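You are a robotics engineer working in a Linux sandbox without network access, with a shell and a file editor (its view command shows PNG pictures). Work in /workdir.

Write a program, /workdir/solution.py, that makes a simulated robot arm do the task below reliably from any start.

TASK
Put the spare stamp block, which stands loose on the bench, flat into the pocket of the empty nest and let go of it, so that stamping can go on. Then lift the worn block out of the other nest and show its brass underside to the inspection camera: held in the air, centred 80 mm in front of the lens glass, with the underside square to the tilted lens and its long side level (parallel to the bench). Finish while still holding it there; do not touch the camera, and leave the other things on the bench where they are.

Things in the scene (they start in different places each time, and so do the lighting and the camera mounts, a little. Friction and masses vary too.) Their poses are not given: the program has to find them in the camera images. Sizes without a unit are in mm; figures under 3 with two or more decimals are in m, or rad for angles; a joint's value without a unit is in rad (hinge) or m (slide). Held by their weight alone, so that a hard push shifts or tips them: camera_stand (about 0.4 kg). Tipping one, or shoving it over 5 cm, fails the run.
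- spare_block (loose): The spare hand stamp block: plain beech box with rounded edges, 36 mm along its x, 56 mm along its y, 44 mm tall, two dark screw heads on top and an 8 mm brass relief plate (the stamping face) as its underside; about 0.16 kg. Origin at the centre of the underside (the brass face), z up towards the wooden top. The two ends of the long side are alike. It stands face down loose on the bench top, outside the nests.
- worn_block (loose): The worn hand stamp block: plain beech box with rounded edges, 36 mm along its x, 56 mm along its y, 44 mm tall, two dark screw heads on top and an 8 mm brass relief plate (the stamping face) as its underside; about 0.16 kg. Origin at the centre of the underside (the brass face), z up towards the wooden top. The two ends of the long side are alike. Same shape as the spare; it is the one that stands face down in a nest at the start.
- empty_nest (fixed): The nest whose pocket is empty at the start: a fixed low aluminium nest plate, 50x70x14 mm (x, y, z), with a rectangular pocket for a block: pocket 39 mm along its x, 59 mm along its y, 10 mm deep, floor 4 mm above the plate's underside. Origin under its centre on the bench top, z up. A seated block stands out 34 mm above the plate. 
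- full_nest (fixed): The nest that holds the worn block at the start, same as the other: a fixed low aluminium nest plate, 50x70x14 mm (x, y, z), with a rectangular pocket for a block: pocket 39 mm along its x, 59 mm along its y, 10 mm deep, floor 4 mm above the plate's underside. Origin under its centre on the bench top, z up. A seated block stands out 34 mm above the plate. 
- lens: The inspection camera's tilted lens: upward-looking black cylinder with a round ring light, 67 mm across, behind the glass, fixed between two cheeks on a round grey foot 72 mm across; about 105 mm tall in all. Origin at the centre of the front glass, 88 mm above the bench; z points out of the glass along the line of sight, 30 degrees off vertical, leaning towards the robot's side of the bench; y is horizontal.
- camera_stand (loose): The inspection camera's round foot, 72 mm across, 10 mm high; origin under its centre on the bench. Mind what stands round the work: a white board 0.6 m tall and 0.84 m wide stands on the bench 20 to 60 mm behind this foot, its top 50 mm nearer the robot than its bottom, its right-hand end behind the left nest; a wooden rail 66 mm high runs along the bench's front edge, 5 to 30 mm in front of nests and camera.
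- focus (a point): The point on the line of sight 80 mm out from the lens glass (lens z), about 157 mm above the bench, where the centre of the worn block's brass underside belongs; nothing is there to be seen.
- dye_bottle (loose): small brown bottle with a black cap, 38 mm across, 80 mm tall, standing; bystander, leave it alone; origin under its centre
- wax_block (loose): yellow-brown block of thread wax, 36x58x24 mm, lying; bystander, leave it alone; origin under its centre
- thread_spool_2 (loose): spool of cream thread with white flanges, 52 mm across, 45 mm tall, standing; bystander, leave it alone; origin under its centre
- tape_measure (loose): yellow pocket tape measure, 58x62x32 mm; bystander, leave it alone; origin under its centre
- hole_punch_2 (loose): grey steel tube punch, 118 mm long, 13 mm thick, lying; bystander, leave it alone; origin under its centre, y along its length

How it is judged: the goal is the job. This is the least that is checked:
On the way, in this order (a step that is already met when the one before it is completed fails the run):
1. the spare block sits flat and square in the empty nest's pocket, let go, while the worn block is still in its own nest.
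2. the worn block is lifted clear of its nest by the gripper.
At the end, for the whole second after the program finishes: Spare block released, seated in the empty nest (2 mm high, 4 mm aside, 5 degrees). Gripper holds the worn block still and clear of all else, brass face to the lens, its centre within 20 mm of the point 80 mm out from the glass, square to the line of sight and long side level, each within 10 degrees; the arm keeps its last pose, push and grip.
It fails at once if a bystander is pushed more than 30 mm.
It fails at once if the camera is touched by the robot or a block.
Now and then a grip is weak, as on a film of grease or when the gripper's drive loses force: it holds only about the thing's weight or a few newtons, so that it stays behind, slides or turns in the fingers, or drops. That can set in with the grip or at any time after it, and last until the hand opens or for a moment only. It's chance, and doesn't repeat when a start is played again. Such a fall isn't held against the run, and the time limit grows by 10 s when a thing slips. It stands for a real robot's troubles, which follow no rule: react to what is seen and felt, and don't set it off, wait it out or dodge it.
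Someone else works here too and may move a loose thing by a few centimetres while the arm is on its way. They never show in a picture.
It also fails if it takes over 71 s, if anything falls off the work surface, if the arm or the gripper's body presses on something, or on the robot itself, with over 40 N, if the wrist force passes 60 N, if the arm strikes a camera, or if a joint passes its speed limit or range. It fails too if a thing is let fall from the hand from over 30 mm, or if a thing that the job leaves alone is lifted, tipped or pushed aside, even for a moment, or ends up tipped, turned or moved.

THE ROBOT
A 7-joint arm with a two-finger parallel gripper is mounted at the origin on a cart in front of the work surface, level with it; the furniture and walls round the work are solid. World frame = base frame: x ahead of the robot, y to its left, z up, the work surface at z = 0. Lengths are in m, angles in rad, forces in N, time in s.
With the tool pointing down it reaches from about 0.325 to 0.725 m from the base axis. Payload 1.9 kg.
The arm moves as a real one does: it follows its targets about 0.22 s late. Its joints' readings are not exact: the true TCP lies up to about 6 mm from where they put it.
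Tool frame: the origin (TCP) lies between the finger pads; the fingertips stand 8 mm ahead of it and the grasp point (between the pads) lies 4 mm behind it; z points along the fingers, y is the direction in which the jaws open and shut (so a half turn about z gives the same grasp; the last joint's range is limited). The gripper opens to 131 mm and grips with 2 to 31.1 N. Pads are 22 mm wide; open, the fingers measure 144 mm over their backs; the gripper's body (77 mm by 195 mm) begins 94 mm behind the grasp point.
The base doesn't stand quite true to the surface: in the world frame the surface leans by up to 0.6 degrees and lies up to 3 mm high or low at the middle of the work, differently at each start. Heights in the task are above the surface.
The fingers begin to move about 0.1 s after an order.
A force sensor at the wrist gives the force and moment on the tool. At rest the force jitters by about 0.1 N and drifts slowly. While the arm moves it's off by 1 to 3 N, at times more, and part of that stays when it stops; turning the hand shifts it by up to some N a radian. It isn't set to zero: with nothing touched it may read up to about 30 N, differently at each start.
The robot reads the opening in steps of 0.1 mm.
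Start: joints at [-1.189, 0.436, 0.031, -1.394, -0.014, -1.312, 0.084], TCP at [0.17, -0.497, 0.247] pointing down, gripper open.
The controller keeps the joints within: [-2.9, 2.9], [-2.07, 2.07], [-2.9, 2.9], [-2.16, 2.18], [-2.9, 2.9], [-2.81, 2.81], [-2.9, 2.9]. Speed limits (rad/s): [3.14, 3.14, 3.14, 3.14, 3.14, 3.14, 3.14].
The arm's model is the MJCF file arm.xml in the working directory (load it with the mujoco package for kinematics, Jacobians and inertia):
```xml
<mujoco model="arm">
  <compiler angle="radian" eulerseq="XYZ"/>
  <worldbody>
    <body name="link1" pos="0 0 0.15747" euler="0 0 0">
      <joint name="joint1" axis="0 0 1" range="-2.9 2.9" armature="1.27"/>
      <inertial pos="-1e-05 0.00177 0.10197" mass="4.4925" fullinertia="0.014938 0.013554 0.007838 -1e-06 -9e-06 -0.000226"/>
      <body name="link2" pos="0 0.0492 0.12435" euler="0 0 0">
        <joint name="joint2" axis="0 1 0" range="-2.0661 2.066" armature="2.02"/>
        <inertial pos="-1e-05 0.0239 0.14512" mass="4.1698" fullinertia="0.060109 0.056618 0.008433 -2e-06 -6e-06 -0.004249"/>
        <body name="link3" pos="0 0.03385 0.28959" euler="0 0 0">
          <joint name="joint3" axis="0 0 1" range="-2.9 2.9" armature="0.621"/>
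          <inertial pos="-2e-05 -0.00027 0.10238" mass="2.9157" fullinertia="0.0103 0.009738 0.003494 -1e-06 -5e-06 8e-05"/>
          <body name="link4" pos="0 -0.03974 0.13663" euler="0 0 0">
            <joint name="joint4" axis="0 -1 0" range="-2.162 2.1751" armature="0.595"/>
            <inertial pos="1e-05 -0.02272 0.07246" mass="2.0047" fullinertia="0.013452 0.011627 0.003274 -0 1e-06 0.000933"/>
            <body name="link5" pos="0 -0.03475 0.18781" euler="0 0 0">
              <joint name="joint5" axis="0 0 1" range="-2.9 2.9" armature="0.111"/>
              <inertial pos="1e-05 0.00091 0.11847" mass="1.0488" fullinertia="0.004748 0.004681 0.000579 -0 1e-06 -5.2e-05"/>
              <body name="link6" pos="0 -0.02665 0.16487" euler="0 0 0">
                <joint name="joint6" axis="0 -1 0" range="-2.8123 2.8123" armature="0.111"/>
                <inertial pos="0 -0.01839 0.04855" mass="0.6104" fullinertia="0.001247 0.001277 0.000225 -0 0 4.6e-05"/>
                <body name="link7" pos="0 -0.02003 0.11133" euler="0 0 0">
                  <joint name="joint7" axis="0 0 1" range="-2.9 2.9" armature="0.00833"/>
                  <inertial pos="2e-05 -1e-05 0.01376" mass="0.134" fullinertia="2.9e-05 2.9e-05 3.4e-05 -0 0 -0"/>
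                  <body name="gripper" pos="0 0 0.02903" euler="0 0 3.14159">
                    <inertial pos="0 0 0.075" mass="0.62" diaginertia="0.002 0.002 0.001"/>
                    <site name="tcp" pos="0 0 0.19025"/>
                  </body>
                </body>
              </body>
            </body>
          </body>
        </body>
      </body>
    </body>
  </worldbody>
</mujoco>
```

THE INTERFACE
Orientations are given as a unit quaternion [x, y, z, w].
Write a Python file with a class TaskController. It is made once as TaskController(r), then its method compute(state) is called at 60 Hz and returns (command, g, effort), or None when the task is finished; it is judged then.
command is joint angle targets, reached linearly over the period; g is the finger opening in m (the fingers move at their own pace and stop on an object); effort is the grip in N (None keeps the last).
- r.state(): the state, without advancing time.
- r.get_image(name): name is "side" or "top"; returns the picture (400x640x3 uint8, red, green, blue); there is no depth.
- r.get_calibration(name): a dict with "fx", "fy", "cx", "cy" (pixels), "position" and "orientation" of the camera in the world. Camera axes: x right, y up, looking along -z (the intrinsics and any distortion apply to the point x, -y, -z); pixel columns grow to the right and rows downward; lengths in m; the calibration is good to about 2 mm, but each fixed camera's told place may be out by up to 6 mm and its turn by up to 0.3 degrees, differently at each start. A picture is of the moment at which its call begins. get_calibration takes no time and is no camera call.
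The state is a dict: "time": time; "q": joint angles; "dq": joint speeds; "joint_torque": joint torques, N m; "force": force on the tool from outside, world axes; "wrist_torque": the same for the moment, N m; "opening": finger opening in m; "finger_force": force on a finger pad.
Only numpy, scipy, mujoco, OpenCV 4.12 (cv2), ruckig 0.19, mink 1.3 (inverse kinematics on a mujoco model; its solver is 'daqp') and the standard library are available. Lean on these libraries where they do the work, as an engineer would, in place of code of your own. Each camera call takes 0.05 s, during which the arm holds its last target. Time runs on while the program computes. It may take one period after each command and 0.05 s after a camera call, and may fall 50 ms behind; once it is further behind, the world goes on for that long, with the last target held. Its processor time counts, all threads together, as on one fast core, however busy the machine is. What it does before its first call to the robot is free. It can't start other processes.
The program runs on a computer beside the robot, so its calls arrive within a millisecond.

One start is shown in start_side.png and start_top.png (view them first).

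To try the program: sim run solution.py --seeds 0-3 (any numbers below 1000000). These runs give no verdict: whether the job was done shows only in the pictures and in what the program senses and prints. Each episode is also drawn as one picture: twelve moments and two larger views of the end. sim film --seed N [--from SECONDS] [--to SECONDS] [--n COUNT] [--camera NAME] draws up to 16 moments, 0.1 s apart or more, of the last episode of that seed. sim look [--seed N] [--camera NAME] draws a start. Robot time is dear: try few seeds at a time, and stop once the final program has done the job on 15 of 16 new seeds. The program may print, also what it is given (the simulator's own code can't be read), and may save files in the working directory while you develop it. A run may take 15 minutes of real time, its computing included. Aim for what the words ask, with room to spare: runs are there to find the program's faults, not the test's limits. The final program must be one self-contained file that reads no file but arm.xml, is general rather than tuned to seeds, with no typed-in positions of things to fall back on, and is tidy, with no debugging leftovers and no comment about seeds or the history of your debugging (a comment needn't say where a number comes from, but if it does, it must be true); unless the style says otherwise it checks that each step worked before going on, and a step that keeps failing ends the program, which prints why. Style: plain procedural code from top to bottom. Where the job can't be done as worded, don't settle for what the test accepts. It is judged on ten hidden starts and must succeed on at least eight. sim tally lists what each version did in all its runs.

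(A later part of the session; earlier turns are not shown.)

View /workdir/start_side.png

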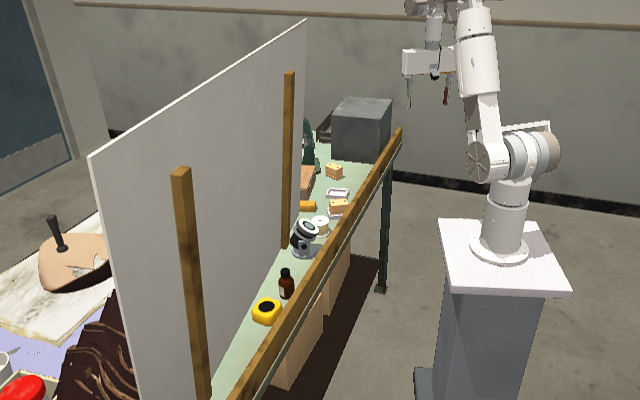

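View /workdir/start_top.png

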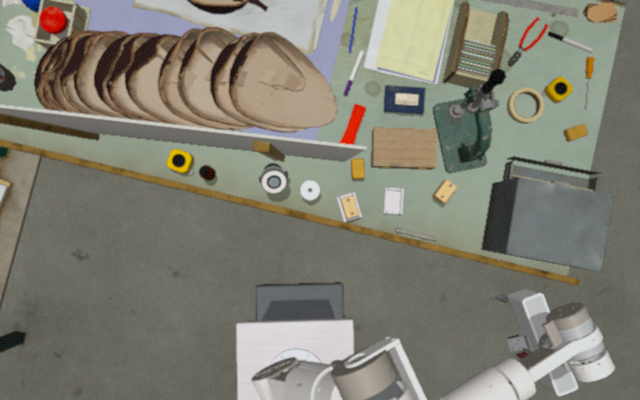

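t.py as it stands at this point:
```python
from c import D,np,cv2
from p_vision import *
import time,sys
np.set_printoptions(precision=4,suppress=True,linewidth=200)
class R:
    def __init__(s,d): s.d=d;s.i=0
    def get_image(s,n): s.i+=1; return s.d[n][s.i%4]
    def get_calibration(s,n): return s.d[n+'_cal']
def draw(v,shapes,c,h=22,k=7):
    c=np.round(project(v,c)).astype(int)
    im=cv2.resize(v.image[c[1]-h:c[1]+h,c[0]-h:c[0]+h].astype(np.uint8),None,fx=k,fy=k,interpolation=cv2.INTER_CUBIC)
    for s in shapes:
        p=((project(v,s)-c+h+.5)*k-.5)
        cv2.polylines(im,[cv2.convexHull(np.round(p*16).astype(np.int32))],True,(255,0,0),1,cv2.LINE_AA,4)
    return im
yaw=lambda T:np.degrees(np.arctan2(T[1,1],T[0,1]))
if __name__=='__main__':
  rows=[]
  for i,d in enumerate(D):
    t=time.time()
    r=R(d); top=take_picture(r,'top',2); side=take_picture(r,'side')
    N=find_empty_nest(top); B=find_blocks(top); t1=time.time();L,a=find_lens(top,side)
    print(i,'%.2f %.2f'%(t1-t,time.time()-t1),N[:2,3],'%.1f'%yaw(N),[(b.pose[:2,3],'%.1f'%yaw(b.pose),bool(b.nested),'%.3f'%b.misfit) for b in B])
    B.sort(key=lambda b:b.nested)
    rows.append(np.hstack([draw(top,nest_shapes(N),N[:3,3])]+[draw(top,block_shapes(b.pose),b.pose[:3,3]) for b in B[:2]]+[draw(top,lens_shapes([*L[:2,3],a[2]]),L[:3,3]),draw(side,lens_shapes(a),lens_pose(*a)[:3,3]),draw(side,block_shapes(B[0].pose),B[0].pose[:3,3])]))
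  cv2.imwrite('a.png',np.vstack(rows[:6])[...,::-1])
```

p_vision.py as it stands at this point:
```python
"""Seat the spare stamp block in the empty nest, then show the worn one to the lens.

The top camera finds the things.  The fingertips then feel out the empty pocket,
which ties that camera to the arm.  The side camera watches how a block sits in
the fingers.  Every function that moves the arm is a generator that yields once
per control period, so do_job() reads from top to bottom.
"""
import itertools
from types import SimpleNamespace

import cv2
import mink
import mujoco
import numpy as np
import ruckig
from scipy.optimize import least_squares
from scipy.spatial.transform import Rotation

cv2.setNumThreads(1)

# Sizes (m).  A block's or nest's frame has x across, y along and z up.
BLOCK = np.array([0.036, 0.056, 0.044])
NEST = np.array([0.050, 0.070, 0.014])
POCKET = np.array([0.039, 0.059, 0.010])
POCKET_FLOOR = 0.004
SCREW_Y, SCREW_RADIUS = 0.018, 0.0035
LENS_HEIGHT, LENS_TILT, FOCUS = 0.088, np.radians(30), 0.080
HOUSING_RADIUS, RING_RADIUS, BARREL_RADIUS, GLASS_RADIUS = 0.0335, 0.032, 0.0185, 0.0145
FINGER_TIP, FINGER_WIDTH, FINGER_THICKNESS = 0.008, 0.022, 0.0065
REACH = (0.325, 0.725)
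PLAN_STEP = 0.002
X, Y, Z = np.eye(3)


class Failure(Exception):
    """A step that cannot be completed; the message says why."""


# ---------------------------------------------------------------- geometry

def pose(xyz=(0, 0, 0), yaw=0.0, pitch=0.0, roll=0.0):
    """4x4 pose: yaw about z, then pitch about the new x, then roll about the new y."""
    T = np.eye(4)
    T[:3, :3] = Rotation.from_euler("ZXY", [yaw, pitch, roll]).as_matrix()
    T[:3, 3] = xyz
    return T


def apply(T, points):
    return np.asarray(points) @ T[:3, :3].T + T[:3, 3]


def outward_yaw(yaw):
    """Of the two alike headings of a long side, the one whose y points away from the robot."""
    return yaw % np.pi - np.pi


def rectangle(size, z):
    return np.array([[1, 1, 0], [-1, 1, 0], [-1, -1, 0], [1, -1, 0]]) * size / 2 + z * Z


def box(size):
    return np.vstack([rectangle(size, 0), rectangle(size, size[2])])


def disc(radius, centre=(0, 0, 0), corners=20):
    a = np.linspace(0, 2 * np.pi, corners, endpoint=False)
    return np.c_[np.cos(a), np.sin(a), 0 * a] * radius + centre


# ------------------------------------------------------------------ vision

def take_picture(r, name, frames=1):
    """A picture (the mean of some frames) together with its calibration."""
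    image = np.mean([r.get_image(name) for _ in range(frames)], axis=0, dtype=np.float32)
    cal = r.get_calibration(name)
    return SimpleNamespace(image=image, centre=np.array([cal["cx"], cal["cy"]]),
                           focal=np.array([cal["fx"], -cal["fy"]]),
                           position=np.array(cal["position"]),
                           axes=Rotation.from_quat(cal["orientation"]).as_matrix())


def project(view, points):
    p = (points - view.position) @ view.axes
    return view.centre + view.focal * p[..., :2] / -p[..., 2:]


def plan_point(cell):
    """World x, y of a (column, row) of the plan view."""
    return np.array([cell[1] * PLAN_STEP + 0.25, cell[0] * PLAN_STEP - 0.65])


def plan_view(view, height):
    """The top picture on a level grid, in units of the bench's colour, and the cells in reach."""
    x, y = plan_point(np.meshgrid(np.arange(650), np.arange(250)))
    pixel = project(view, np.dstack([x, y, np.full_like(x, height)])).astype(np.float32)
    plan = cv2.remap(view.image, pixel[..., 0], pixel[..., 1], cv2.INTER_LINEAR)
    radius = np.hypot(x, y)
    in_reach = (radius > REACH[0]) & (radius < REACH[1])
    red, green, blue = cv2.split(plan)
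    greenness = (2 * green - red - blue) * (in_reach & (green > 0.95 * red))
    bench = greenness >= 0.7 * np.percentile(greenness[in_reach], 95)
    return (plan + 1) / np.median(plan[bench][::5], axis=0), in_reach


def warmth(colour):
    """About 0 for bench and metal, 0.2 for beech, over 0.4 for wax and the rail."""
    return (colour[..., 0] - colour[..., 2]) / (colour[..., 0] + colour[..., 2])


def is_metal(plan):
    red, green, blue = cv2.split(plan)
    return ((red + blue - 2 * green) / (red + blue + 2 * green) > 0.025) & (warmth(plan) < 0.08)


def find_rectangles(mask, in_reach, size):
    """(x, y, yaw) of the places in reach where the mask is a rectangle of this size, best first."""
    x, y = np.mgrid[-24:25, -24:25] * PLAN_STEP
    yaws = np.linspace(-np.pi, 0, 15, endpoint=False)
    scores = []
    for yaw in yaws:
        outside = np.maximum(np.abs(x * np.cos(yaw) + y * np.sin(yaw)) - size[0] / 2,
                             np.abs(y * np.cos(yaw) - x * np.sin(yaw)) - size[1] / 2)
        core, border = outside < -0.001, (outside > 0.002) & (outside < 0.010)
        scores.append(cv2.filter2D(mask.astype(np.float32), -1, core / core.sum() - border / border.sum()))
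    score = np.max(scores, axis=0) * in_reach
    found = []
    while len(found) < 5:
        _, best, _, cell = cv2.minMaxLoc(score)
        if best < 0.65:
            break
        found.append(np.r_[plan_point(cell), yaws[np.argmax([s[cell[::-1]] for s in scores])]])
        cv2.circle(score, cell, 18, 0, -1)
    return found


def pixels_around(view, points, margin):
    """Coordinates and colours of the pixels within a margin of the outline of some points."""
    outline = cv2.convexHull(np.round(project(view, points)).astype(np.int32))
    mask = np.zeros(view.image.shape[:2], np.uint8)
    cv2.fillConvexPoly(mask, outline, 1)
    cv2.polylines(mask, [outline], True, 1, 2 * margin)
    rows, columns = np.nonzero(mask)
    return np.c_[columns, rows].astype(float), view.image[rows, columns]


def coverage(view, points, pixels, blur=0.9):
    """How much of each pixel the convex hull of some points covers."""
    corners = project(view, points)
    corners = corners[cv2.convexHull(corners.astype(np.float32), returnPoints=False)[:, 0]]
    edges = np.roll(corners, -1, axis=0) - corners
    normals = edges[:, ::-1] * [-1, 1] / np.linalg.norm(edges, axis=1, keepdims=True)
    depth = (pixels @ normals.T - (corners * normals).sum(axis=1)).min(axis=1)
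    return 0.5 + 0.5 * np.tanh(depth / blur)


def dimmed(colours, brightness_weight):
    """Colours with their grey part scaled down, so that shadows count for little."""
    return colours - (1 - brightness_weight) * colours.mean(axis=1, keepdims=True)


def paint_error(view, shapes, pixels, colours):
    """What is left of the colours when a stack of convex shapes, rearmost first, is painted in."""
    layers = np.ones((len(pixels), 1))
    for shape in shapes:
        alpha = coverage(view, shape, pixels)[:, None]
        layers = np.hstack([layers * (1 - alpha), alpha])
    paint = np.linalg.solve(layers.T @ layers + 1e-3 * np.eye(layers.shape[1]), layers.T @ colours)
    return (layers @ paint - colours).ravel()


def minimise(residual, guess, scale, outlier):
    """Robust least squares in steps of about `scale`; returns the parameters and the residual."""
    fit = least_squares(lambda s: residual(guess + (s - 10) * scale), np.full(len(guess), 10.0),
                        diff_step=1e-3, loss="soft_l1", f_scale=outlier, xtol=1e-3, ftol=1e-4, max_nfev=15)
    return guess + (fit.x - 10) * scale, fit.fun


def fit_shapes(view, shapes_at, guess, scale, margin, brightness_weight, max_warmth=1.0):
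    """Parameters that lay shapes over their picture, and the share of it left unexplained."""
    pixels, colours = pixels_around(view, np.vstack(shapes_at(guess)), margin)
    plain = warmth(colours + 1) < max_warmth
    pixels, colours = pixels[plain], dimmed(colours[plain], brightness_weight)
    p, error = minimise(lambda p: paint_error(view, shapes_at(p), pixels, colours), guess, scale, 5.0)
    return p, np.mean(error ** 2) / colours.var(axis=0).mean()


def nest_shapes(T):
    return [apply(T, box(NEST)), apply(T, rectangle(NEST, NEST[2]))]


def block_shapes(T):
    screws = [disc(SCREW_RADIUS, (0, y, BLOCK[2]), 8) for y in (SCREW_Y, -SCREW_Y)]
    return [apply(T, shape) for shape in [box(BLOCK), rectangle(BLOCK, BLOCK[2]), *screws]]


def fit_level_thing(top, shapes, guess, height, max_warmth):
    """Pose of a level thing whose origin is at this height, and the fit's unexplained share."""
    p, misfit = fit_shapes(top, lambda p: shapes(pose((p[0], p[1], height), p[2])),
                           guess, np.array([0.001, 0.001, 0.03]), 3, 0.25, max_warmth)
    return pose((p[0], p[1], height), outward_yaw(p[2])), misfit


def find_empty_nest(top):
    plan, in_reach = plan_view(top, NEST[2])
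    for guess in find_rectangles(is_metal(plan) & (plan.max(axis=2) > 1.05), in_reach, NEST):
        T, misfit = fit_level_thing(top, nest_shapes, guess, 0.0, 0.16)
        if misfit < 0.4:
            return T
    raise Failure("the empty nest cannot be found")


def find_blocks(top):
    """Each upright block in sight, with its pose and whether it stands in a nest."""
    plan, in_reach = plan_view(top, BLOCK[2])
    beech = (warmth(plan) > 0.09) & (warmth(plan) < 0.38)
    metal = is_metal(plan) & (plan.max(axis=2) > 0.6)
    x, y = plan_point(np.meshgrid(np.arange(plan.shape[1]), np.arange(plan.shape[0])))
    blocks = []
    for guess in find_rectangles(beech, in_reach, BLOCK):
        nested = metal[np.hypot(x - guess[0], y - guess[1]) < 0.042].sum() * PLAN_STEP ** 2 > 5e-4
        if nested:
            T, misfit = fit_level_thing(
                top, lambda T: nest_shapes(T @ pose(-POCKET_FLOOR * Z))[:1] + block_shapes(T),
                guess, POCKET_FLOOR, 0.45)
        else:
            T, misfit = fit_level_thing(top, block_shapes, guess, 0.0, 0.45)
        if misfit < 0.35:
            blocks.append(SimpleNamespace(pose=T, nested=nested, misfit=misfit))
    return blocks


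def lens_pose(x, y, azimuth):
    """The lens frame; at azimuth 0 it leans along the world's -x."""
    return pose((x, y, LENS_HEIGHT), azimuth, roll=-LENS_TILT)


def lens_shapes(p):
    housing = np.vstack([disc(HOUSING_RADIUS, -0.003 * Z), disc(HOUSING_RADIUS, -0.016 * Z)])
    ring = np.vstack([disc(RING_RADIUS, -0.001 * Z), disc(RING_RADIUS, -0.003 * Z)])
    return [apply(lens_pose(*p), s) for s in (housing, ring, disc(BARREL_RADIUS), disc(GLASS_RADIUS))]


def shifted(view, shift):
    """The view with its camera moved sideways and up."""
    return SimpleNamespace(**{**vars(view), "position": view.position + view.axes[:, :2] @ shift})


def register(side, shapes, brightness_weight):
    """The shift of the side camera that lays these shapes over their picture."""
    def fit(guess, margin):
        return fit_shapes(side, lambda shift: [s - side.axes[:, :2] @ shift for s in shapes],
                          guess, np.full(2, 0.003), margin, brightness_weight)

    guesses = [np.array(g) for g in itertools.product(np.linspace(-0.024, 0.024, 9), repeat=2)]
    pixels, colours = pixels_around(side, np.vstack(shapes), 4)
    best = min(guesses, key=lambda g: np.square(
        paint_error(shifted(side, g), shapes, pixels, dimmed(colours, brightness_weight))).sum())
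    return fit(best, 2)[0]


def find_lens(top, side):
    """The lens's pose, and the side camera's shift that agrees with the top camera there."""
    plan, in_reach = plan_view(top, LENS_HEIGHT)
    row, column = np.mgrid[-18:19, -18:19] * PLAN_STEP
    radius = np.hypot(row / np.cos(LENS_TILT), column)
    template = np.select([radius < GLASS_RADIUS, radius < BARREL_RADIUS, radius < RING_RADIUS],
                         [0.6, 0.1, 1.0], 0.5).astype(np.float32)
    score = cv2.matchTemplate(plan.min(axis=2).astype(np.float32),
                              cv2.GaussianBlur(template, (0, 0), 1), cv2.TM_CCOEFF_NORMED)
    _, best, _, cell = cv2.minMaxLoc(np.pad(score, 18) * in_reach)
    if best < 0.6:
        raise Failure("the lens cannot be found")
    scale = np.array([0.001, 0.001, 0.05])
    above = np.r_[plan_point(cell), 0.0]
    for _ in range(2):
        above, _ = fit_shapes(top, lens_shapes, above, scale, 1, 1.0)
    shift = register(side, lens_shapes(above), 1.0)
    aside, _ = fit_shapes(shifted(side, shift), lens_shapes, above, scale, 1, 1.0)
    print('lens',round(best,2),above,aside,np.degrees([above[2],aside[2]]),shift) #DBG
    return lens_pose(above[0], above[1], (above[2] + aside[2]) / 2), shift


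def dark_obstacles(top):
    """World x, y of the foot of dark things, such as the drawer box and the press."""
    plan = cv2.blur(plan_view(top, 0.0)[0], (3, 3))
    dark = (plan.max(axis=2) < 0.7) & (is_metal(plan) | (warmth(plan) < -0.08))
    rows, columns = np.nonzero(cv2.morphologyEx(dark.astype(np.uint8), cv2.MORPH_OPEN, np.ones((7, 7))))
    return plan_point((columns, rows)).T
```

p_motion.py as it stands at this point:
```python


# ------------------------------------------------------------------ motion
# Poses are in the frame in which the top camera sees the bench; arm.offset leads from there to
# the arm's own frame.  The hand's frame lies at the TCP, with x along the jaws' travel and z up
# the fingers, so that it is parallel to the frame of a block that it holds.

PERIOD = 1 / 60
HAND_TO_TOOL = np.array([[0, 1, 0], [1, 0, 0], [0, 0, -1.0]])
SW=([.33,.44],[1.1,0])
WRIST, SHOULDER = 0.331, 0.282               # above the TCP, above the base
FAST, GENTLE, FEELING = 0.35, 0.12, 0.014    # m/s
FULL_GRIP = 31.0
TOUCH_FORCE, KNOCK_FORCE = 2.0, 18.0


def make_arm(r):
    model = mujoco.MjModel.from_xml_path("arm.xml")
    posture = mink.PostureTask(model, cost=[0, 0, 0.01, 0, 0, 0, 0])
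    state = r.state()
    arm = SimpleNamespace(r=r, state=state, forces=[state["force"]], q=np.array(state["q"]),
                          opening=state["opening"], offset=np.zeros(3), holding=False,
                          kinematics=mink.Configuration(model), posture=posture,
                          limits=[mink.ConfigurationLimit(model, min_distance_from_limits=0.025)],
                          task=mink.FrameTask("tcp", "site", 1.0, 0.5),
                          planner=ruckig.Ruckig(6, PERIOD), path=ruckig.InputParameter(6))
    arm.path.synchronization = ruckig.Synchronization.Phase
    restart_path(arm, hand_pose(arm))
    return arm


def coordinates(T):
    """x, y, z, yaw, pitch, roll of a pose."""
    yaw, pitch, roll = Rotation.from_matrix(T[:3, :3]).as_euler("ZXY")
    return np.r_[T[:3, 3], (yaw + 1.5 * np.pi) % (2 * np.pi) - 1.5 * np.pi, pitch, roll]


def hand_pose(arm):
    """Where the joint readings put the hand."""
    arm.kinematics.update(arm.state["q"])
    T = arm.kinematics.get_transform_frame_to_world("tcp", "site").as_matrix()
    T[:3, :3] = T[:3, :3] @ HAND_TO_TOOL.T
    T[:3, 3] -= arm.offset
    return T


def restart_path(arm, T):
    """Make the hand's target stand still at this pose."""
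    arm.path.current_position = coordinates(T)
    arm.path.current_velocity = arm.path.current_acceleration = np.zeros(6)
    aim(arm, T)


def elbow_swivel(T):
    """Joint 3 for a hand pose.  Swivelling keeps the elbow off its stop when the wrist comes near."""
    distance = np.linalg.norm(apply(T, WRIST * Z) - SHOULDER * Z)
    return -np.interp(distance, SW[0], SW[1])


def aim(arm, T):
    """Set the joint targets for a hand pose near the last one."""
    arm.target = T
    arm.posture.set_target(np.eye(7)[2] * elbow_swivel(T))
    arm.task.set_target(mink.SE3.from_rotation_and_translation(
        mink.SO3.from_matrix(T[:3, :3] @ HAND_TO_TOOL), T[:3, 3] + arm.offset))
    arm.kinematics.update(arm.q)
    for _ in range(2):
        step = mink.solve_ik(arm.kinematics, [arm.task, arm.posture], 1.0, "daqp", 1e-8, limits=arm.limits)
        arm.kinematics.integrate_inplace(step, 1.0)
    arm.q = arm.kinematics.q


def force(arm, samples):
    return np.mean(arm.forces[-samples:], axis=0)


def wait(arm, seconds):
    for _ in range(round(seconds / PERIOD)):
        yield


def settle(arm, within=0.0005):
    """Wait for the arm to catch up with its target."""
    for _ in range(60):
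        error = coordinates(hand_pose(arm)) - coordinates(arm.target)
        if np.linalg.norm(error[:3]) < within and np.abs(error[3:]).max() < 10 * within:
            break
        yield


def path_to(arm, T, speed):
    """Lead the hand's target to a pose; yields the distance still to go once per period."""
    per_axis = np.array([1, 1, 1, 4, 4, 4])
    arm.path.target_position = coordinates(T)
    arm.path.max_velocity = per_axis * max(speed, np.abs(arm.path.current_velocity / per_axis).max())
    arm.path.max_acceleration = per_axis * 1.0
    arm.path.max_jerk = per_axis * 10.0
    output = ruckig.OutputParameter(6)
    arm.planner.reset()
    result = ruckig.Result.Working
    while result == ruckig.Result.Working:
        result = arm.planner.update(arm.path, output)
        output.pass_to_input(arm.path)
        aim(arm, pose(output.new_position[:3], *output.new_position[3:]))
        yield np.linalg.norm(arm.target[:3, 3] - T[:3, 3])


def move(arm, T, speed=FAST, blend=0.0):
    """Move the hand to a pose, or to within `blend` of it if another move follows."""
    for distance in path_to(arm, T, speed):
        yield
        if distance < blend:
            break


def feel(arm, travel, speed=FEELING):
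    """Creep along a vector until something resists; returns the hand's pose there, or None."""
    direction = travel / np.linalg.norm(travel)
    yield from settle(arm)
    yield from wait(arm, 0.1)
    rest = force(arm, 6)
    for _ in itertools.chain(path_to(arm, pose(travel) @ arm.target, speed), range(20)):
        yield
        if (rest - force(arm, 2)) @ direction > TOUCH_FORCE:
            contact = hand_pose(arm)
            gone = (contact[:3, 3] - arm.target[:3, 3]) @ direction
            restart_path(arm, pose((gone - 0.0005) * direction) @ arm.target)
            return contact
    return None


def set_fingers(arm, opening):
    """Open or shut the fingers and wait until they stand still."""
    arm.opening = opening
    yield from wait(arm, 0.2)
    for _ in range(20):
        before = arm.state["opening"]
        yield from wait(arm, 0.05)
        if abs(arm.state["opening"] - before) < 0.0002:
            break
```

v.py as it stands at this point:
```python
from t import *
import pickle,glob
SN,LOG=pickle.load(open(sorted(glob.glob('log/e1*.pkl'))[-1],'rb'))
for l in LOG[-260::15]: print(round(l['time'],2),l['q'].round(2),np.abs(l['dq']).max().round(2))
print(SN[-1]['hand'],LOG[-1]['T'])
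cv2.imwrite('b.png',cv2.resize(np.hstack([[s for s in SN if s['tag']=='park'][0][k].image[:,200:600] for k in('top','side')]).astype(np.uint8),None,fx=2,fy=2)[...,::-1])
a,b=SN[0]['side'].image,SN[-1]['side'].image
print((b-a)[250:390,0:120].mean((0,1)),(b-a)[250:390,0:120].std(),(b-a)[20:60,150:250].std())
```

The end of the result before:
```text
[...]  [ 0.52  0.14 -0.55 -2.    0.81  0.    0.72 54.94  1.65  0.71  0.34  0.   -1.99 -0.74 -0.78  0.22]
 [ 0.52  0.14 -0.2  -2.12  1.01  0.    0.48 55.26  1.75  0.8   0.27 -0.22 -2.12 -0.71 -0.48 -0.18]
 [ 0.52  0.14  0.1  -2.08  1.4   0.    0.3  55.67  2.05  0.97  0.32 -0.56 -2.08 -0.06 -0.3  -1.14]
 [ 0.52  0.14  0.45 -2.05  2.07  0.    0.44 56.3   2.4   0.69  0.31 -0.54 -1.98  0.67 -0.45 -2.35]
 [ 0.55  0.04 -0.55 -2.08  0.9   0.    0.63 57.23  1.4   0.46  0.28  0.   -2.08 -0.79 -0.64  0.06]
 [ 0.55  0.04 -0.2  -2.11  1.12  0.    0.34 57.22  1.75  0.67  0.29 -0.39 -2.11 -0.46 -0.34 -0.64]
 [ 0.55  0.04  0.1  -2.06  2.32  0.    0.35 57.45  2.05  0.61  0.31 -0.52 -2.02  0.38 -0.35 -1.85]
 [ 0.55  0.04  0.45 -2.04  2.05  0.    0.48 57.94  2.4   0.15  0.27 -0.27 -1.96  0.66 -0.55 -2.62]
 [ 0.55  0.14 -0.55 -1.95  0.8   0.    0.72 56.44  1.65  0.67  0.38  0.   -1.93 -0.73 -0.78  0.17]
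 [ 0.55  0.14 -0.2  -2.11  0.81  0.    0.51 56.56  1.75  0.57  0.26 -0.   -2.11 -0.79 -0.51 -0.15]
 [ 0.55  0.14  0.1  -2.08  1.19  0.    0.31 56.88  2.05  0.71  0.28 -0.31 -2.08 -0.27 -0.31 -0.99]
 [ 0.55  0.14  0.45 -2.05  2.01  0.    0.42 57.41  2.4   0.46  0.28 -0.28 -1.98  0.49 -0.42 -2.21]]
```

```bash
cd /workdir; python - <<'E'
s=open('p_vision.py').read()
a=s.index('def register'); b=s.index('def find_lens')
s=s[:a]+'''def register(side, shapes, spread, brightness_weight):
    """The side view, its camera shifted by up to about `spread` to lay these shapes over their picture."""
    pixels, colours = pixels_around(side, np.vstack(shapes), 4)
    colours = dimmed(colours, brightness_weight)
    grid = np.array(list(itertools.product(np.arange(-spread, spread + 0.001, 0.006), repeat=2)))
    guess = min(grid, key=lambda g: np.square(paint_error(shifted(side, g), shapes, pixels, colours)).sum())
    shift, _ = fit_shapes(side, lambda shift: [s - side.axes[:, :2] @ shift for s in shapes],
                          guess, np.full(2, 0.003), 2, brightness_weight)
    return shifted(side, shift)


'''+s[b:]
s=s.replace('''    """The lens's pose, and the side camera's shift that agrees with the top camera there."""''','''    """The lens's pose, and the side view brought to agree with the top one there."""''')
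a=s.index('    shift = register(side, lens'); 
s=s[:a]+'''    side = register(side, lens_shapes(above), 0.006, 1.0)
    aside, _ = fit_shapes(side, lens_shapes, above, scale, 1, 1.0)
    print('lens',round(best,2),above,aside,np.degrees([above[2],aside[2]])) #DBG
    azimuth = (above[2] + aside[2]) / 2 if abs(above[2] - aside[2]) < 0.15 else above[2]
    return lens_pose(above[0], above[1], azimuth), side


def dark_obstacles(top):
    """World x, y of the foot of dark things, such as the drawer box and the press."""
    plan = cv2.blur(plan_view(top, 0.0)[0], (3, 3))
    dark = plan.max(axis=2) < np.where(is_metal(plan), 0.62, 0.54)
    rows, columns = np.nonzero(cv2.morphologyEx(dark.astype(np.uint8), cv2.MORPH_OPEN, np.ones((7, 7))))
    return plan_point((columns, rows)).T


def without_block(side, block):
    """The side view with a block painted out: the background for when it has been picked up."""
    pixels, _ = pixels_around(side, apply(block, box(BLOCK)), 2)
    image = side.image.copy()
    image[tuple(pixels.astype(int).T[::-1])] = image.mean()
    return SimpleNamespace(**{**vars(side), "image": image})


def grip_pose(grip):
    """A held block's pose in the hand from (along, up, pitch) of its centre relative to the TCP."""
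    return pose((0, grip[0], grip[1]), pitch=grip[2]) @ pose(-BLOCK[2] / 2 * Z)


def measure_grip(background, image, hand, expected):
    """How the block sits in the hand, from its outline in a side picture; None if it is not there."""
    room = box(BLOCK + [0, 0.03, 0.045]) - 0.03 * Z
    pixels, before = pixels_around(background, apply(hand @ grip_pose(expected), room), 2)
    gain = np.median((image[::8, ::8] + 1) / (background.image[::8, ::8] + 1))
    now, before = image[tuple(pixels.astype(int).T[::-1])] / gain + 1, before + 1
    changed = np.abs(now - before).max(axis=1) > 10
    hue_change = np.abs(now / now.sum(axis=1, keepdims=True) - before / before.sum(axis=1, keepdims=True))
    shadowed = (hue_change.max(axis=1) < 0.03) & (now.sum(axis=1) < before.sum(axis=1))
    beech = (warmth(now) > 0.13) & (now[:, 1] < now[:, 0] + 3) & (now[:, 1] > 0.55 * now[:, 0]) & changed
    finger = box(np.array([FINGER_THICKNESS + 0.005, FINGER_WIDTH + 0.007, 0.1])) - (FINGER_TIP + 0.004) * Z
    hidden = np.any([coverage(background, apply(hand, finger + side * (BLOCK[0] + FINGER_THICKNESS) / 2 * X),
                              pixels) > 0.5 for side in (1, -1)], axis=0)
    telling = np.where(beech, ~shadowed, ~hidden)
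    pixels, beech = pixels[telling], beech[telling]
    scale = np.array([0.003, 0.003, 0.06])

    def residual(grip, blur):
        outline = apply(hand @ grip_pose(grip), box(BLOCK - 0.001) + 0.0005 * Z)
        return np.r_[coverage(background, outline, pixels, blur) - beech,
                     (grip - expected) / scale * [0.4, 0.1, 0.2]]

    guesses = [expected + [0, dz, pitch] for dz in (0.01, 0, -0.01, -0.02) for pitch in (-0.35, 0, 0.35)]
    grip = min(guesses, key=lambda g: np.square(residual(g, 1.5)).sum())
    grip, _ = minimise(lambda g: residual(g, 0.8), grip, scale, 0.5)
    inside = coverage(background, apply(hand @ grip_pose(grip), box(BLOCK)), pixels) > 0.8
    DBG.update(pixels=pixels,beech=beech,fill=beech[inside].mean(),n=inside.sum()) #DBG
    return grip if beech[inside].sum() > max(0.6 * inside.sum(), 25) else None
DBG={} #DBG
'''
open('p_vision.py','w').write(s)

s=open('p_motion.py').read()
s=s.replace("SW=([.33,.44],[1.1,0])\n","").replace("SW[0], SW[1]","[0.33, 0.44], [1.1, 0.0]")
s=s.replace("limits=[mink.ConfigurationLimit(model, min_distance_from_limits=0.025)],","limits=limits,")
s=s.replace("    state = r.state()\n",'''    limits = [mink.ConfigurationLimit(model, min_distance_from_limits=0.025),
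              mink.VelocityLimit(model, {model.joint(i).name: JOINT_SPEED for i in range(7)})]
    state = r.state()
''')
s=s.replace('''[arm.task, arm.posture], 1.0, "daqp", 1e-8, limits=arm.limits)
        arm.kinematics.integrate_inplace(step, 1.0)''','''[arm.task, arm.posture], PERIOD / 2, "daqp", 1e-8,
                             limits=arm.limits)
        arm.kinematics.integrate_inplace(step, PERIOD / 2)''')
s=s.replace("FULL_GRIP = 31.0","JOINT_SPEED = 2.3                            # rad/s\nFULL_GRIP = 31.0")
open('p_motion.py','w').write(s)
E
cat > v.py <<'E'
from t import *
import pickle,glob
SN,LOG=pickle.load(open(sorted(glob.glob('log/e1*.pkl'))[-1],'rb'))
s0=SN[0]; B=sorted(find_blocks(s0['top']),key=lambda b:b.nested)
side=register(s0['side'],block_shapes(B[0].pose)[:2],.024,.25); bg=without_block(side,B[0].pose)
out=[]
for s in SN:
    if s['tag']=='park':
        side.image=s['side'].image; bg=without_block(side,B[1].pose)
    if s['tag']=='final':
        bg.position=find_lens(s0['top'],side)[1].position
    if s['held'] is None: continue
    for ex in([0,-.001,0],[0,.014,0],[.005,.005,.3],):
        t=time.time();g=measure_grip(bg,s['side'].image,s['hand'],np.array(ex)); print(s['tag'],g,DBG['fill'],DBG['n'],round(time.time()-t,3))
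        if ex[0]==0 and ex[1]<0: g0=g if g is not None else np.array(ex); DB=dict(DBG)
    T=s['hand']@grip_pose(g0); v=SimpleNamespace(**{**vars(bg),'image':s['side'].image})
    m=SimpleNamespace(**{**vars(bg),'image':s['side'].image*0+128}); m.image[tuple(DB['pixels'].astype(int).T[::-1])]=DB['beech'][:,None]*255
    out.append(np.vstack([draw(x,block_shapes(T)[:2],T[:3,3]+[0,0,.02]) for x in(v,m)]))
cv2.imwrite('b.png',np.hstack(out)[...,::-1])
E
python v.py
```

View /workdir/b.png

```text
grasp [-0.0023  0.0018  0.0161] 1.0 173 0.016
grasp [-0.0023  0.0018  0.016 ] 1.0 173 0.015
grasp [-0.0023  0.0018  0.0378] 1.0 174 0.013
high [ 0.0022 -0.0002 -0.0023] 0.9333333333333333 180 0.021
high [ 0.0022 -0.0002 -0.0012] 0.9329608938547486 179 0.016
high [ 0.0023 -0.0002  0.0026] 0.9333333333333333 180 0.016
low [ 0.0025 -0.0002 -0.002 ] 0.9895287958115183 191 0.016
low [ 0.0025 -0.0002 -0.0021] 0.9895287958115183 191 0.015
low [ 0.0026 -0.0002  0.0008] 0.9895287958115183 191 0.016
grasp2 [ 0.0017  0.0056 -0.0085] 0.9880952380952381 168 0.014
grasp2 [ 0.0017  0.0056 -0.0084] 0.9880952380952381 168 0.014
grasp2 [ 0.0017  0.0056 -0.0062] 0.9880952380952381 168 0.017
high2 [ 0.0005  0.0015 -0.0068] 1.0 183 0.015
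high2 [ 0.0005  0.0015 -0.0059] 1.0 183 0.016
high2 [0.0006 0.0014 0.0056] 1.0 186 0.016
lens 0.87 [0.5223 0.0583 0.1737] [0.5223 0.0581 0.1683] [9.9526 9.6446]
final [0.0031 0.0008 0.0005] 0.9787234042553191 329 0.01
final [0.0033 0.0009 0.0017] 0.9787234042553191 329 0.01
final [0.0045 0.0015 0.0085] 0.9787878787878788 330 0.01
```

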